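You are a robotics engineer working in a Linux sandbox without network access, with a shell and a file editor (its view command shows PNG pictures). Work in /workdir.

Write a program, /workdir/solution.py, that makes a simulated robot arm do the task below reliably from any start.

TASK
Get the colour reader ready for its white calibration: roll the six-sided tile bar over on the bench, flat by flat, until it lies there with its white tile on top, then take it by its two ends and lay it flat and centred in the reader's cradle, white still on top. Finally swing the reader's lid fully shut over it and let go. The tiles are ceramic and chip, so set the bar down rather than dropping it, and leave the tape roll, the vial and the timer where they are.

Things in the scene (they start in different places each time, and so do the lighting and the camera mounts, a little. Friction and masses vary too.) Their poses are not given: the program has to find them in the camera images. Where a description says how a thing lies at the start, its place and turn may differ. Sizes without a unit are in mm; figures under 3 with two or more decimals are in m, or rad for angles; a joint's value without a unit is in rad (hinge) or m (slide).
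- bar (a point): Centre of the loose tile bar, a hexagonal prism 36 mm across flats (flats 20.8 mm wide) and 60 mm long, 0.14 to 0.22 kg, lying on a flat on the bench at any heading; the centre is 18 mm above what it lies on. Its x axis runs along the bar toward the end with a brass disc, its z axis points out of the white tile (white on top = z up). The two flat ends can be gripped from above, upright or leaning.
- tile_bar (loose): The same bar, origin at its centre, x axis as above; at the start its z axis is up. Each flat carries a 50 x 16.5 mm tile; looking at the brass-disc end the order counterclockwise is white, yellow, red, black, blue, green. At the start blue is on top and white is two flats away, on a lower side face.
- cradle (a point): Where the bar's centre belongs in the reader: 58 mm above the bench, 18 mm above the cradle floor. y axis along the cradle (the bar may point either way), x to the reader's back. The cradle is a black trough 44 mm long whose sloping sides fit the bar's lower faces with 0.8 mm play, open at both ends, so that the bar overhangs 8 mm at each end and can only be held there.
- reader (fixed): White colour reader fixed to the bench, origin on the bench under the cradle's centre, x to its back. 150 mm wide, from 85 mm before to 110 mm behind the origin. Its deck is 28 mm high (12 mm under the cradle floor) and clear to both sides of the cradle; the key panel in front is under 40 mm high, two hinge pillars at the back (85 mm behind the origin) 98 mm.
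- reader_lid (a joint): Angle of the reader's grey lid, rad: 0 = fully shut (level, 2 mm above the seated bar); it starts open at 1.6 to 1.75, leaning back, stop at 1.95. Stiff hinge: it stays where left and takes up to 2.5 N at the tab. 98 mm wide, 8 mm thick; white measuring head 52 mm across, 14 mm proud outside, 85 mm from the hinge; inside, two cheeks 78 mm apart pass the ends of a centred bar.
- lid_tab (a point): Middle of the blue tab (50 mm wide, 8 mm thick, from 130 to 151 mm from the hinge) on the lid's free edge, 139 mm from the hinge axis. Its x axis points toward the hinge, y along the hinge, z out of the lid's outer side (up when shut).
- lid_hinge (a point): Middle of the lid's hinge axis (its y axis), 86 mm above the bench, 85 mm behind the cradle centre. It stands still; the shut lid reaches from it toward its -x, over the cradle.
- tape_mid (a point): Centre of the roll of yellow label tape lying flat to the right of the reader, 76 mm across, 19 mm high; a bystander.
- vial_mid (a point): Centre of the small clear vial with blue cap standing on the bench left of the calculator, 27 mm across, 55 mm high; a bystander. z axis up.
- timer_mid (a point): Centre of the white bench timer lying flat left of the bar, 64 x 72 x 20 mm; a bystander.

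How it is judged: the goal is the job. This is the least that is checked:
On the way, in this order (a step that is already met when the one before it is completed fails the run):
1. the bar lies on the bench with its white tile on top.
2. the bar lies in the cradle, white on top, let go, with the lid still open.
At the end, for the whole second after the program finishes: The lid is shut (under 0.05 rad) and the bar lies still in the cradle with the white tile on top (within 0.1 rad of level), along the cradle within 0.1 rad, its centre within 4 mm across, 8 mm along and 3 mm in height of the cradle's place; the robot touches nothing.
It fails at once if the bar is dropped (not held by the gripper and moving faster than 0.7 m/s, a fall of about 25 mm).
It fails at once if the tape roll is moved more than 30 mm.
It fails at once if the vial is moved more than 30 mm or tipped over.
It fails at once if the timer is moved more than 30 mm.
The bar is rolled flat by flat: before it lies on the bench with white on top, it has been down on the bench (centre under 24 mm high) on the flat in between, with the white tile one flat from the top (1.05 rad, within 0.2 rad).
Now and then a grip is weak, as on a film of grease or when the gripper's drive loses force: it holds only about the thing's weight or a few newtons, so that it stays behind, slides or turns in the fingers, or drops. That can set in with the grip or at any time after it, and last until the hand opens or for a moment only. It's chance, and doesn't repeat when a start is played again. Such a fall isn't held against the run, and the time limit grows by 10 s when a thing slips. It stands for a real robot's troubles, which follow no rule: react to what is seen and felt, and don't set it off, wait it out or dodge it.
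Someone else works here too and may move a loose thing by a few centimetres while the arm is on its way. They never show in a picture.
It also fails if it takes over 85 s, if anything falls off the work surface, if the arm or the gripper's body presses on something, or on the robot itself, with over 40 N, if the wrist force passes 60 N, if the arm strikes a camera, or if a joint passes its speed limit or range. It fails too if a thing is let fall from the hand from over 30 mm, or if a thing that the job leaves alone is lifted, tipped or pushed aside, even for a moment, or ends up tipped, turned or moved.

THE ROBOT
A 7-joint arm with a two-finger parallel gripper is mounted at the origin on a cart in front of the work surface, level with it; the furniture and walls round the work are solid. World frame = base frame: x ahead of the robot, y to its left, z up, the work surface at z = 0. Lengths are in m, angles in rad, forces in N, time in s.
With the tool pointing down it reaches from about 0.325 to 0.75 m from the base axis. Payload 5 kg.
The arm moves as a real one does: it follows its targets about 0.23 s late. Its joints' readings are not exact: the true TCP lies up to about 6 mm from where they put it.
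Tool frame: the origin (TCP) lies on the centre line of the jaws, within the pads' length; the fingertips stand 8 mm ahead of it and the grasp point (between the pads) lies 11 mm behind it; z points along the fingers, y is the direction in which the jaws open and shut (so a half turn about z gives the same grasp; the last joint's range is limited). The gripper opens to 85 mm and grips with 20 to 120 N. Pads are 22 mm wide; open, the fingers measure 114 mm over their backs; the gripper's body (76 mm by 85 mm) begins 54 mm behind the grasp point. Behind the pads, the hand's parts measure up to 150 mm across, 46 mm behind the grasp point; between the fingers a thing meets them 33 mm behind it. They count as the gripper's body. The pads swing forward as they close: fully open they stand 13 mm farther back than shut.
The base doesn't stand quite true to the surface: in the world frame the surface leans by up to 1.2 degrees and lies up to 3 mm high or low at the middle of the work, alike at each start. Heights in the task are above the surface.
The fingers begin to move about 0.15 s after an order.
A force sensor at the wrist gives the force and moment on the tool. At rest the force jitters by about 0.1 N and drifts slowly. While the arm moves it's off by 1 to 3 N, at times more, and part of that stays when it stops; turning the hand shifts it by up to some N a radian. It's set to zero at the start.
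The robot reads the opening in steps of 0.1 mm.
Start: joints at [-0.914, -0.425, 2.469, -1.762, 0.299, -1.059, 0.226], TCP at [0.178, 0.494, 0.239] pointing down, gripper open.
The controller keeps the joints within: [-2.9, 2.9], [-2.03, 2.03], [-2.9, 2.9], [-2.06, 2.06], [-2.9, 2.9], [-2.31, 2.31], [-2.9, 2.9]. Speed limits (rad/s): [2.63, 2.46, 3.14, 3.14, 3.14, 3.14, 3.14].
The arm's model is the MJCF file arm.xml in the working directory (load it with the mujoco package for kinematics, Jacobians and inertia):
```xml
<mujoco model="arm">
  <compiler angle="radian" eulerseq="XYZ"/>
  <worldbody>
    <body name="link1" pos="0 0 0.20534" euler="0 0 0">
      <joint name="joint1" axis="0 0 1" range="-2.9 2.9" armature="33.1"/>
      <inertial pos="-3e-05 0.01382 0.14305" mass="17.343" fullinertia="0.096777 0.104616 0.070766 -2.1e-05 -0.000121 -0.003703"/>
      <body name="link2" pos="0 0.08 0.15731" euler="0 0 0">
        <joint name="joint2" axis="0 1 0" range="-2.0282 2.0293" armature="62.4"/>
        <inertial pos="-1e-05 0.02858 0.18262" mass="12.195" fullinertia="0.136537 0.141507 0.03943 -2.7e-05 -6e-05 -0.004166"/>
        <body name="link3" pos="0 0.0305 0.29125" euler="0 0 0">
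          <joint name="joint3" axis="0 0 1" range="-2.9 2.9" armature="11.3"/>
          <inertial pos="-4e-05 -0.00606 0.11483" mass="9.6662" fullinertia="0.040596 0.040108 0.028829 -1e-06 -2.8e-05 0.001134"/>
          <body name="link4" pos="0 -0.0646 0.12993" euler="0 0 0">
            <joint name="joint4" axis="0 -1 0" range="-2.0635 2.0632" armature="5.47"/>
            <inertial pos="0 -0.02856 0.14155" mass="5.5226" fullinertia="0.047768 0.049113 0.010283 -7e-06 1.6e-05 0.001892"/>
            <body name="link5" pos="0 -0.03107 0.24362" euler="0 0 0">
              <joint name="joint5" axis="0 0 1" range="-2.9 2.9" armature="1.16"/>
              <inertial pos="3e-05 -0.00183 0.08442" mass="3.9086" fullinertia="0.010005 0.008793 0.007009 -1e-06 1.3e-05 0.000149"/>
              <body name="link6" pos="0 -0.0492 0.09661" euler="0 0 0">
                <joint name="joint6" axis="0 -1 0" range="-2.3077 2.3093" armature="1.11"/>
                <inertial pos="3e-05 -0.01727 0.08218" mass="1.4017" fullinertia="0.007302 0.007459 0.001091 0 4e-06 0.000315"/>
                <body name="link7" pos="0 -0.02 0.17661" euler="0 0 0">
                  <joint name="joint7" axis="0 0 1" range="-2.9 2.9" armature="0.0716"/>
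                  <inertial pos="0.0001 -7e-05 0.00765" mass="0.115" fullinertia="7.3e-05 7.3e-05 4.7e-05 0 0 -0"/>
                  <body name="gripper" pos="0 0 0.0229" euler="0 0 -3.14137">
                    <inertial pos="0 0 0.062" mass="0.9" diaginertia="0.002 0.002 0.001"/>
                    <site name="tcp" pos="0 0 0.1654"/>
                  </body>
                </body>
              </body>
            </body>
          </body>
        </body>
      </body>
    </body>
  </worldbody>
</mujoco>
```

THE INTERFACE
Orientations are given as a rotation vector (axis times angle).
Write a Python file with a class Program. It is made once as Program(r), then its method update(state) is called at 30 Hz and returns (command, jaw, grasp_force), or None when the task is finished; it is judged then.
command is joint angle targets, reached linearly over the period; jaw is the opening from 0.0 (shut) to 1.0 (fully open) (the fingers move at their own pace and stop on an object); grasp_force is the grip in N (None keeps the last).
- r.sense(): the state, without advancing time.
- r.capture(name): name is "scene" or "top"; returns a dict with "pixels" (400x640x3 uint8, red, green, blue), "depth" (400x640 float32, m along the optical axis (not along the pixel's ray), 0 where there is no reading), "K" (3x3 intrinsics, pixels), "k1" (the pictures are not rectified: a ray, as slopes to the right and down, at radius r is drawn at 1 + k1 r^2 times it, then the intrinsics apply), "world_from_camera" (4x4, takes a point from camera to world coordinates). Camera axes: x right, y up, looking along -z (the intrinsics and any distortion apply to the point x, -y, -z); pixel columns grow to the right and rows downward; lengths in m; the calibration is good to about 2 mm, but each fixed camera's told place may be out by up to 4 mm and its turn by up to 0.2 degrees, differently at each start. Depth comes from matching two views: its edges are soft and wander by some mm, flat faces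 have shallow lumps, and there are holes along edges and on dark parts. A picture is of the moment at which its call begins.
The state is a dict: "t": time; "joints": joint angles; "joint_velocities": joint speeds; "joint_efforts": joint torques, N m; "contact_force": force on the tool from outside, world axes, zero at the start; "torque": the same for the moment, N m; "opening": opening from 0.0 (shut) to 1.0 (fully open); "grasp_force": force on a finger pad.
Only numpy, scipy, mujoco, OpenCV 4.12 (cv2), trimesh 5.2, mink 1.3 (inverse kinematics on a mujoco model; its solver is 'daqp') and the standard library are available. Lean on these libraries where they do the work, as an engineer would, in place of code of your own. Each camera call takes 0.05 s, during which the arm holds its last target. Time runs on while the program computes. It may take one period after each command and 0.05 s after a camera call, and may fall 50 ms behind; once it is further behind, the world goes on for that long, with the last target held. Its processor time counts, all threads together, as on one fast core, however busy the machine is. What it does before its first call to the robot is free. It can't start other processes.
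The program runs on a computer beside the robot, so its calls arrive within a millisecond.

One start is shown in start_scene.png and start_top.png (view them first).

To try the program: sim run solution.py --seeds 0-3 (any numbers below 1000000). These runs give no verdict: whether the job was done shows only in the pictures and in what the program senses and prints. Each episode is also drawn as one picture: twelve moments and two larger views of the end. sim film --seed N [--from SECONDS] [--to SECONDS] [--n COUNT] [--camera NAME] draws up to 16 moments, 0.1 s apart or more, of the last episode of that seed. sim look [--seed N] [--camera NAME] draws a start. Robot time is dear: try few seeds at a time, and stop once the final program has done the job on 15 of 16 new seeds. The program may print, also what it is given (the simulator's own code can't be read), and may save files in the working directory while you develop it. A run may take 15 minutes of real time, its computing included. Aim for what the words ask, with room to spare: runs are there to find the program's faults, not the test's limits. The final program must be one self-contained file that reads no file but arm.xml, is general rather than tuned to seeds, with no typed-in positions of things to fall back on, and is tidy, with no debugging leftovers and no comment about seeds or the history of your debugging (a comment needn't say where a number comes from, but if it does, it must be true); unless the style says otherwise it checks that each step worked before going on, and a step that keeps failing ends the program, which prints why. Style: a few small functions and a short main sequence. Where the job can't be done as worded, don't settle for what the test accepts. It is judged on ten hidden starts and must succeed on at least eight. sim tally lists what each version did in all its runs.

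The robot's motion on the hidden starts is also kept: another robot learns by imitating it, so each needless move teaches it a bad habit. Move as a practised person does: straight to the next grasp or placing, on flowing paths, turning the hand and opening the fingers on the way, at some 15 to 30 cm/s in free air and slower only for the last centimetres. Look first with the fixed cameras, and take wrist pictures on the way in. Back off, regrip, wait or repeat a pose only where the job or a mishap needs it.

View /workdir/start_scene.png

View /workdir/start_top.png

```bash
cd /workdir; ls -la; cat arm.xml; sim --help; nproc; python -V
```

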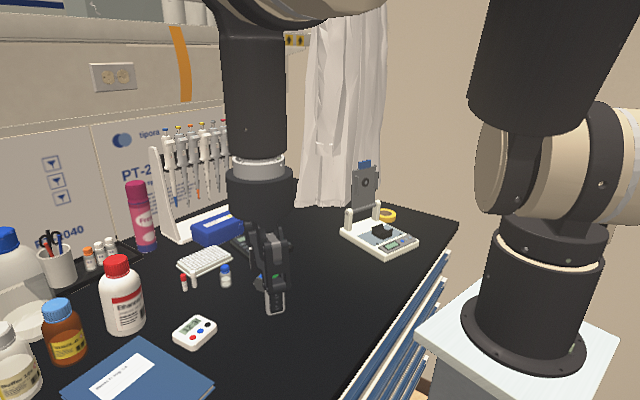

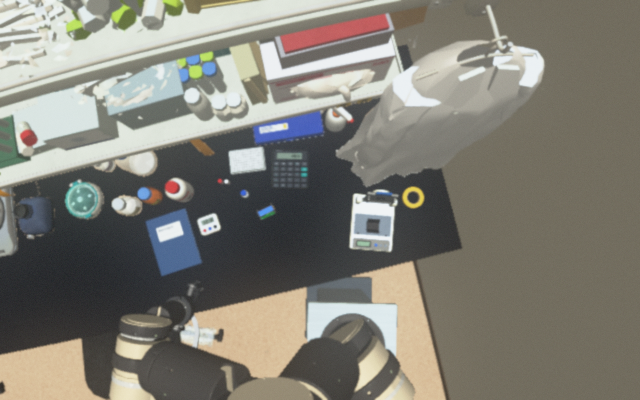

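```text
total 756
drwxr-xr-x  3 agent agent   4096 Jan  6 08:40 .
drwxr-xr-x 23 root  root    4096 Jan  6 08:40 ..
-rw-r--r--  1 agent agent   2433 Jan  1  1970 arm.xml
drwxr-xr-x  2 agent agent   4096 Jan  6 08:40 pics
-rw-r--r--  1 agent agent 376764 Jan  1  1970 start_scene.png
-rw-r--r--  1 agent agent 380760 Jan  1  1970 start_top.png
<mujoco model="arm">
  <compiler angle="radian" eulerseq="XYZ"/>
  <worldbody>
    <body name="link1" pos="0 0 0.20534" euler="0 0 0">
      <joint name="joint1" axis="0 0 1" range="-2.9 2.9" armature="33.1"/>
      <inertial pos="-3e-05 0.01382 0.14305" mass="17.343" fullinertia="0.096777 0.104616 0.070766 -2.1e-05 -0.000121 -0.003703"/>
      <body name="link2" pos="0 0.08 0.15731" euler="0 0 0">
        <joint name="joint2" axis="0 1 0" range="-2.0282 2.0293" armature="62.4"/>
        <inertial pos="-1e-05 0.02858 0.18262" mass="12.195" fullinertia="0.136537 0.141507 0.03943 -2.7e-05 -6e-05 -0.004166"/>
        <body name="link3" pos="0 0.0305 0.29125" euler="0 0 0">
          <joint name="joint3" axis="0 0 1" range="-2.9 2.9" armature="11.3"/>
          <inertial pos="-4e-05 -0.00606 0.11483" mass="9.6662" fullinertia="0.040596 0.040108 0.028829 -1e-06 -2.8e-05 0.001134"/>
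          <body name="link4" pos="0 -0.0646 0.12993" euler="0 0 0">
            <joint name="joint4" axis="0 -1 0" range="-2.0635 2.0632" armature="5.47"/>
            <inertial pos="0 -0.02856 0.14155" mass="5.5226" fullinertia="0.047768 0.049113 0.010283 -7e-06 1.6e-05 0.001892"/>
            <body name="link5" pos="0 -0.03107 0.24362" euler="0 0 0">
              <joint name="joint5" axis="0 0 1" range="-2.9 2.9" armature="1.16"/>
              <inertial pos="3e-05 -0.00183 0.08442" mass="3.9086" fullinertia="0.010005 0.008793 0.007009 -1e-06 1.3e-05 0.000149"/>
              <body name="link6" pos="0 -0.0492 0.09661" euler="0 0 0">
                <joint name="joint6" axis="0 -1 0" range="-2.3077 2.3093" armature="1.11"/>
                <inertial pos="3e-05 -0.01727 0.08218" mass="1.4017" fullinertia="0.007302 0.007459 0.001091 0 4e-06 0.000315"/>
                <body name="link7" pos="0 -0.02 0.17661" euler="0 0 0">
                  <joint name="joint7" axis="0 0 1" range="-2.9 2.9" armature="0.0716"/>
                  <inertial pos="0.0001 -7e-05 0.00765" mass="0.115" fullinertia="7.3e-05 7.3e-05 4.7e-05 0 0 -0"/>
                  <body name="gripper" pos="0 0 0.0229" euler="0 0 -3.14137">
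                    <inertial pos="0 0 0.062" mass="0.9" diaginertia="0.002 0.002 0.001"/>
                    <site name="tcp" pos="0 0 0.1654"/>
                  </body>
                </body>
              </body>
            </body>
          </body>
        </body>
      </body>
    </body>
  </worldbody>
</mujoco>usage: sim [-h] {run,look,film,tally} ...

positional arguments:
  {run,look,film,tally}

options:
  -h, --help            show this help message and exit
4
Python 3.13.15
```

```bash
cd /workdir; sim run --help; sim look --help; sim film --help; sim tally; ls pics; python -c "import matplotlib; print(matplotlib.__version__)"; pip list 2>/dev/null
```

```text
usage: sim run [-h] [--seeds SEEDS] [--film] program

positional arguments:
  program

options:
  -h, --help     show this help message and exit
  --seeds SEEDS
  --film
usage: sim look [-h] [--seed SEED] [--camera CAMERA]

options:
  -h, --help       show this help message and exit
  --seed SEED
  --camera CAMERA
usage: sim film [-h] [--seed SEED] [--from START] [--to STOP] [--n N]
                [--camera CAMERA]

options:
  -h, --help       show this help message and exit
  --seed SEED
  --from START
  --to STOP
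  --n N
  --camera CAMERA
no runs yet
Traceback (most recent call last):
  File "<string>", line 1, in <module>
    import matplotlib; print(matplotlib.__version__)
    ^^^^^^^^^^^^^^^^^
ModuleNotFoundError: No module named 'matplotlib'
```

```bash
cd /workdir; mkdir -p dev data; cat > dev/grab.py <<'E'
import pickle, time, os, numpy as np
class Program:
    def __init__(s, r):
        s.r=r
        d={'state':r.sense()}
        for n in ('scene','top'):
            d[n]=r.capture(n)
        d['top2']=r.capture('top'); d['scene2']=r.capture('scene')
        k=len(os.listdir('data'))
        pickle.dump(d,open(f'data/g{k:02d}.pkl','wb'))
        print(k, d['state'])
        for n in ('scene','top'):
            print(n,d[n]['K'],d[n]['k1'],d[n]['world_from_camera'])
    def update(s,st): return None
E
sim run dev/grab.py --seeds 0-5; ls data pics
```

```text
seed 0: ran (1.5 s)
  peaks (forces smoothed over 0.04 s; joint_speed as a share of its limit): {'wrist_N': 0.03, 'joint_speed': 0.0}
  printed:
    2 {'t': 0.0, 'joints': array([-0.91440651, -0.42488364,  2.46955488, -1.76270259,  0.29894686,
           -1.05870714,  0.22581026]), 'joint_velocities': array([-0.00294512, -0.00124329, -0.00194065, -0.00039208,  0.00110911,
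            0.00497825,  0.00100003]), 'joint_efforts': array([ 7.98482609e-01,  6.03477348e+01, -1.10924954e+01,  2.33624598e+01,
           -1.42523593e+00, -3.73409149e-02,  3.09510007e-02]), 'contact_force': array([0., 0., 0.]), 'torque': array([-0.0019098 , -0.00123533, -0.00287264]), 'grasp_force': 0.0, 'opening': 1.0003278688524588}
    scene [[348.34246161   0.         315.60058017]
     [  0.         348.34246161 201.08088587]
     [  0.           0.           1.        ]] -0.02981026886567759 [[-0.67871009  0.25957883 -0.68700178 -0.14700352]
     [-0.7335155  -0.28566194  0.61672706  0.68421742]
     [-0.03616097  0.92250533  0.38428673  0.49576529]
     [ 0.          0.          0.          1.        ]]
    top [[411.48058166   0.         319.89140589]
     [  0.         411.48058166 199.50859778]
     [  0.           0.           1.        ]] -0.09781384787281708 [[ 0.00408982  0.99353409 -0.11346051  0.36497748]
     [-0.99998864  0.00378576 -0.00289523  0.14593875]
     [-0.00244698  0.11347106  0.99353829  1.45314448]
     [ 0.          0.          0.          1.        ]]
seed 1: ran (1.5 s)
  peaks (forces smoothed over 0.04 s; joint_speed as a share of its limit): {'wrist_N': 0.03, 'joint_speed': 0.0}
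  printed:
    1 {'t': 0.0, 'joints': array([-0.9144    , -0.42487767,  2.4695458 , -1.76270907,  0.29894869,
           -1.05868993,  0.2257974 ]), 'joint_velocities': array([-0.00250721, -0.00013114,  0.0037728 ,  0.0021986 ,  0.00148502,
            0.00270513,  0.00185799]), 'joint_efforts': array([ 8.03004631e-01,  6.03813829e+01, -1.10763196e+01,  2.34025142e+01,
           -1.39526260e+00, -2.44176722e-02,  3.04241613e-02]), 'contact_force': array([0., 0., 0.]), 'torque': array([ 0.00283475, -0.00648579,  0.00191889]), 'grasp_force': 0.0, 'opening': 1.0003278688524588}
    scene [[348.34246161   0.         315.60058017]
     [  0.         348.34246161 201.08088587]
     [  0.           0.           1.        ]] -0.02981026886567759 [[-0.64941907  0.28620316 -0.70451587 -0.13175111]
     [-0.76027933 -0.26285874  0.59403756  0.70199715]
     [-0.01517272  0.92140818  0.38829983  0.50060222]
     [ 0.          0.          0.          1.        ]]
    top [[411.48058166   0.         319.89140589]
     [  0.         411.48058166 199.50859778]
     [  0.           0.           1.        ]] -0.09781384787281708 [[-0.0193847   0.9958623  -0.0887835   0.36726027]
     [-0.99981059 -0.01915367  0.00345349  0.13450609]
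     [ 0.00173867  0.08883363  0.99604496  1.45022365]
     [ 0.          0.          0.          1.        ]]
seed 2: ran (1.5 s)
  peaks (forces smoothed over 0.04 s; joint_speed as a share of its limit): {'wrist_N': 0.03, 'joint_speed': 0.0}
  printed:
    3 {'t': 0.0, 'joints': array([-0.91439125, -0.42487745,  2.46954999, -1.7627032 ,  0.29894162,
           -1.05868471,  0.22580173]), 'joint_velocities': array([ 0.00191633,  0.00106369,  0.00233413, -0.00257529,  0.00111534,
            0.00117711,  0.00093229]), 'joint_efforts': array([ 7.97875584e-01,  6.03504978e+01, -1.11266094e+01,  2.33620928e+01,
           -1.41601767e+00, -3.50572636e-02, -5.44478142e-03]), 'contact_force': array([0., 0., 0.]), 'torque': array([ 0.00071392,  0.00372458, -0.00202855]), 'grasp_force': 0.0, 'opening': 1.0003278688524588}
    scene [[348.34246161   0.         315.60058017]
     [  0.         348.34246161 201.08088587]
     [  0.           0.           1.        ]] -0.02981026886567759 [[-0.65939771  0.29073619 -0.69330162 -0.15114728]
     [-0.75174813 -0.26520911  0.60377056  0.68225917]
     [-0.00833195  0.91931311  0.39343867  0.50628545]
     [ 0.          0.          0.          1.        ]]
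    top [[411.48058166   0.         319.89140589]
     [  0.         411.48058166 199.50859778]
     [  0.           0.           1.        ]] -0.09781384787281708 [[-0.02893223  0.99358785 -0.10929824  0.35147783]
     [-0.99953145 -0.02985015 -0.00677114  0.12782021]
     [-0.00999029  0.10905112  0.99398594  1.47665131]
     [ 0.          0.          0.          1.        ]]
seed 3: ran (1.5 s)
  peaks (forces smoothed over 0.04 s; joint_speed as a share of its limit): {'wrist_N': 0.03, 'joint_speed': 0.0}
  printed:
    0 {'t': 0.0, 'joints': array([-0.91439756, -0.42487862,  2.46954349, -1.76270394,  0.29895745,
           -1.05869336,  0.22580378]), 'joint_velocities': array([ 3.53155787e-04,  1.65472527e-03, -5.14976367e-05, -1.87803645e-03,
           -3.35514321e-04, -1.39010686e-03,  5.41763706e-04]), 'joint_efforts': array([ 8.32037215e-01,  6.03648667e+01, -1.11090420e+01,  2.33313635e+01,
           -1.41689246e+00, -1.55270394e-02,  3.74466718e-02]), 'contact_force': array([0., 0., 0.]), 'torque': array([-0.00188665, -0.00262279, -0.0040107 ]), 'grasp_force': 0.0, 'opening': 1.0003278688524588}
    scene [[348.34246161   0.         315.60058017]
     [  0.         348.34246161 201.08088587]
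     [  0.           0.           1.        ]] -0.02981026886567759 [[-0.64541032  0.30190554 -0.70163991 -0.14229267]
     [-0.76375422 -0.24162512  0.59857897  0.693465  ]
     [ 0.01118048  0.92220949  0.38652898  0.51055522]
     [ 0.          0.          0.          1.        ]]
    top [[411.48058166   0.         319.89140589]
     [  0.         411.48058166 199.50859778]
     [  0.           0.           1.        ]] -0.09781384787281708 [[-0.01247824  0.99525978 -0.09644821  0.36701277]
     [-0.99987837 -0.01332207 -0.00811009  0.12728989]
     [-0.00935654  0.09633528  0.99530496  1.47216373]
     [ 0.          0.          0.          1.        ]]
seed 4: ran (1.5 s)
  peaks (forces smoothed over 0.04 s; joint_speed as a share of its limit): {'wrist_N': 0.03, 'joint_speed': 0.0}
  printed:
    5 {'t': 0.0, 'joints': array([-0.91439847, -0.4248774 ,  2.46954815, -1.76269872,  0.29895005,
           -1.05869381,  0.22578966]), 'joint_velocities': array([-0.0008163 , -0.00133289, -0.00083534,  0.00031419,  0.00081303,
           -0.00016787,  0.000534  ]), 'joint_efforts': array([ 8.09950803e-01,  6.03232662e+01, -1.11213382e+01,  2.33682635e+01,
           -1.43219941e+00,  9.23982646e-03, -1.35960388e-02]), 'contact_force': array([0., 0., 0.]), 'torque': array([ 0.00744954, -0.00535057,  0.00799995]), 'grasp_force': 0.0, 'opening': 1.0003278688524588}
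    scene [[348.34246161   0.         315.60058017]
     [  0.         348.34246161 201.08088587]
     [  0.           0.           1.        ]] -0.02981026886567759 [[-0.66437573  0.30013331 -0.68448878 -0.13622371]
     [-0.7473907  -0.27104108  0.60658377  0.70549103]
     [-0.00346858  0.91458008  0.40438996  0.5201815 ]
     [ 0.          0.          0.          1.        ]]
    top [[411.48058166   0.         319.89140589]
     [  0.         411.48058166 199.50859778]
     [  0.           0.           1.        ]] -0.09781384787281708 [[-3.10324144e-02  9.92692017e-01 -1.16617101e-01  3.68763883e-01]
     [-9.99518347e-01 -3.08500104e-02  3.36921884e-03  1.34005861e-01]
     [-2.53042130e-04  1.16665487e-01  9.93171234e-01  1.44763895e+00]
     [ 0.00000000e+00  0.00000000e+00  0.00000000e+00  1.00000000e+00]]
seed 5: ran (1.5 s)
  peaks (forces smoothed over 0.04 s; joint_speed as a share of its limit): {'wrist_N': 0.03, 'joint_speed': 0.0}
  printed:
    4 {'t': 0.0, 'joints': array([-0.91439707, -0.4248843 ,  2.46954646, -1.76271386,  0.29895129,
           -1.05870198,  0.22578769]), 'joint_velocities': array([-0.0014193 , -0.00265761,  0.00145013, -0.00043877,  0.0009845 ,
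           -0.00334496, -0.00120227]), 'joint_efforts': array([ 8.23985357e-01,  6.03150936e+01, -1.10904991e+01,  2.33158755e+01,
           -1.43827130e+00, -4.34137243e-02,  4.46822974e-02]), 'contact_force': array([0., 0., 0.]), 'torque': array([-0.00062957,  0.00168516,  0.00270133]), 'grasp_force': 0.0, 'opening': 1.0003278688524588}
    scene [[348.34246161   0.         315.60058017]
     [  0.         348.34246161 201.08088587]
     [  0.           0.           1.        ]] -0.02981026886567759 [[-0.65140451  0.25603551 -0.71422544 -0.14298558]
     [-0.7584084  -0.24715639  0.60310067  0.71097006]
     [-0.02211019  0.93453707  0.35517826  0.49924869]
     [ 0.          0.          0.          1.        ]]
    top [[411.48058166   0.         319.89140589]
     [  0.         411.48058166 199.50859778]
     [  0.           0.           1.        ]] -0.09781384787281708 [[-1.88879397e-02  9.92299493e-01 -1.22413076e-01  3.41175874e-01]
     [-9.99817521e-01 -1.90957949e-02 -5.24899785e-04  1.33797781e-01]
     [-2.85843279e-03  1.22380824e-01  9.92479100e-01  1.47813890e+00]
     [ 0.00000000e+00  0.00000000e+00  0.00000000e+00  1.00000000e+00]]
6 run
data:
g00.pkl
g01.pkl
g02.pkl
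g03.pkl
g04.pkl
g05.pkl

pics:
```

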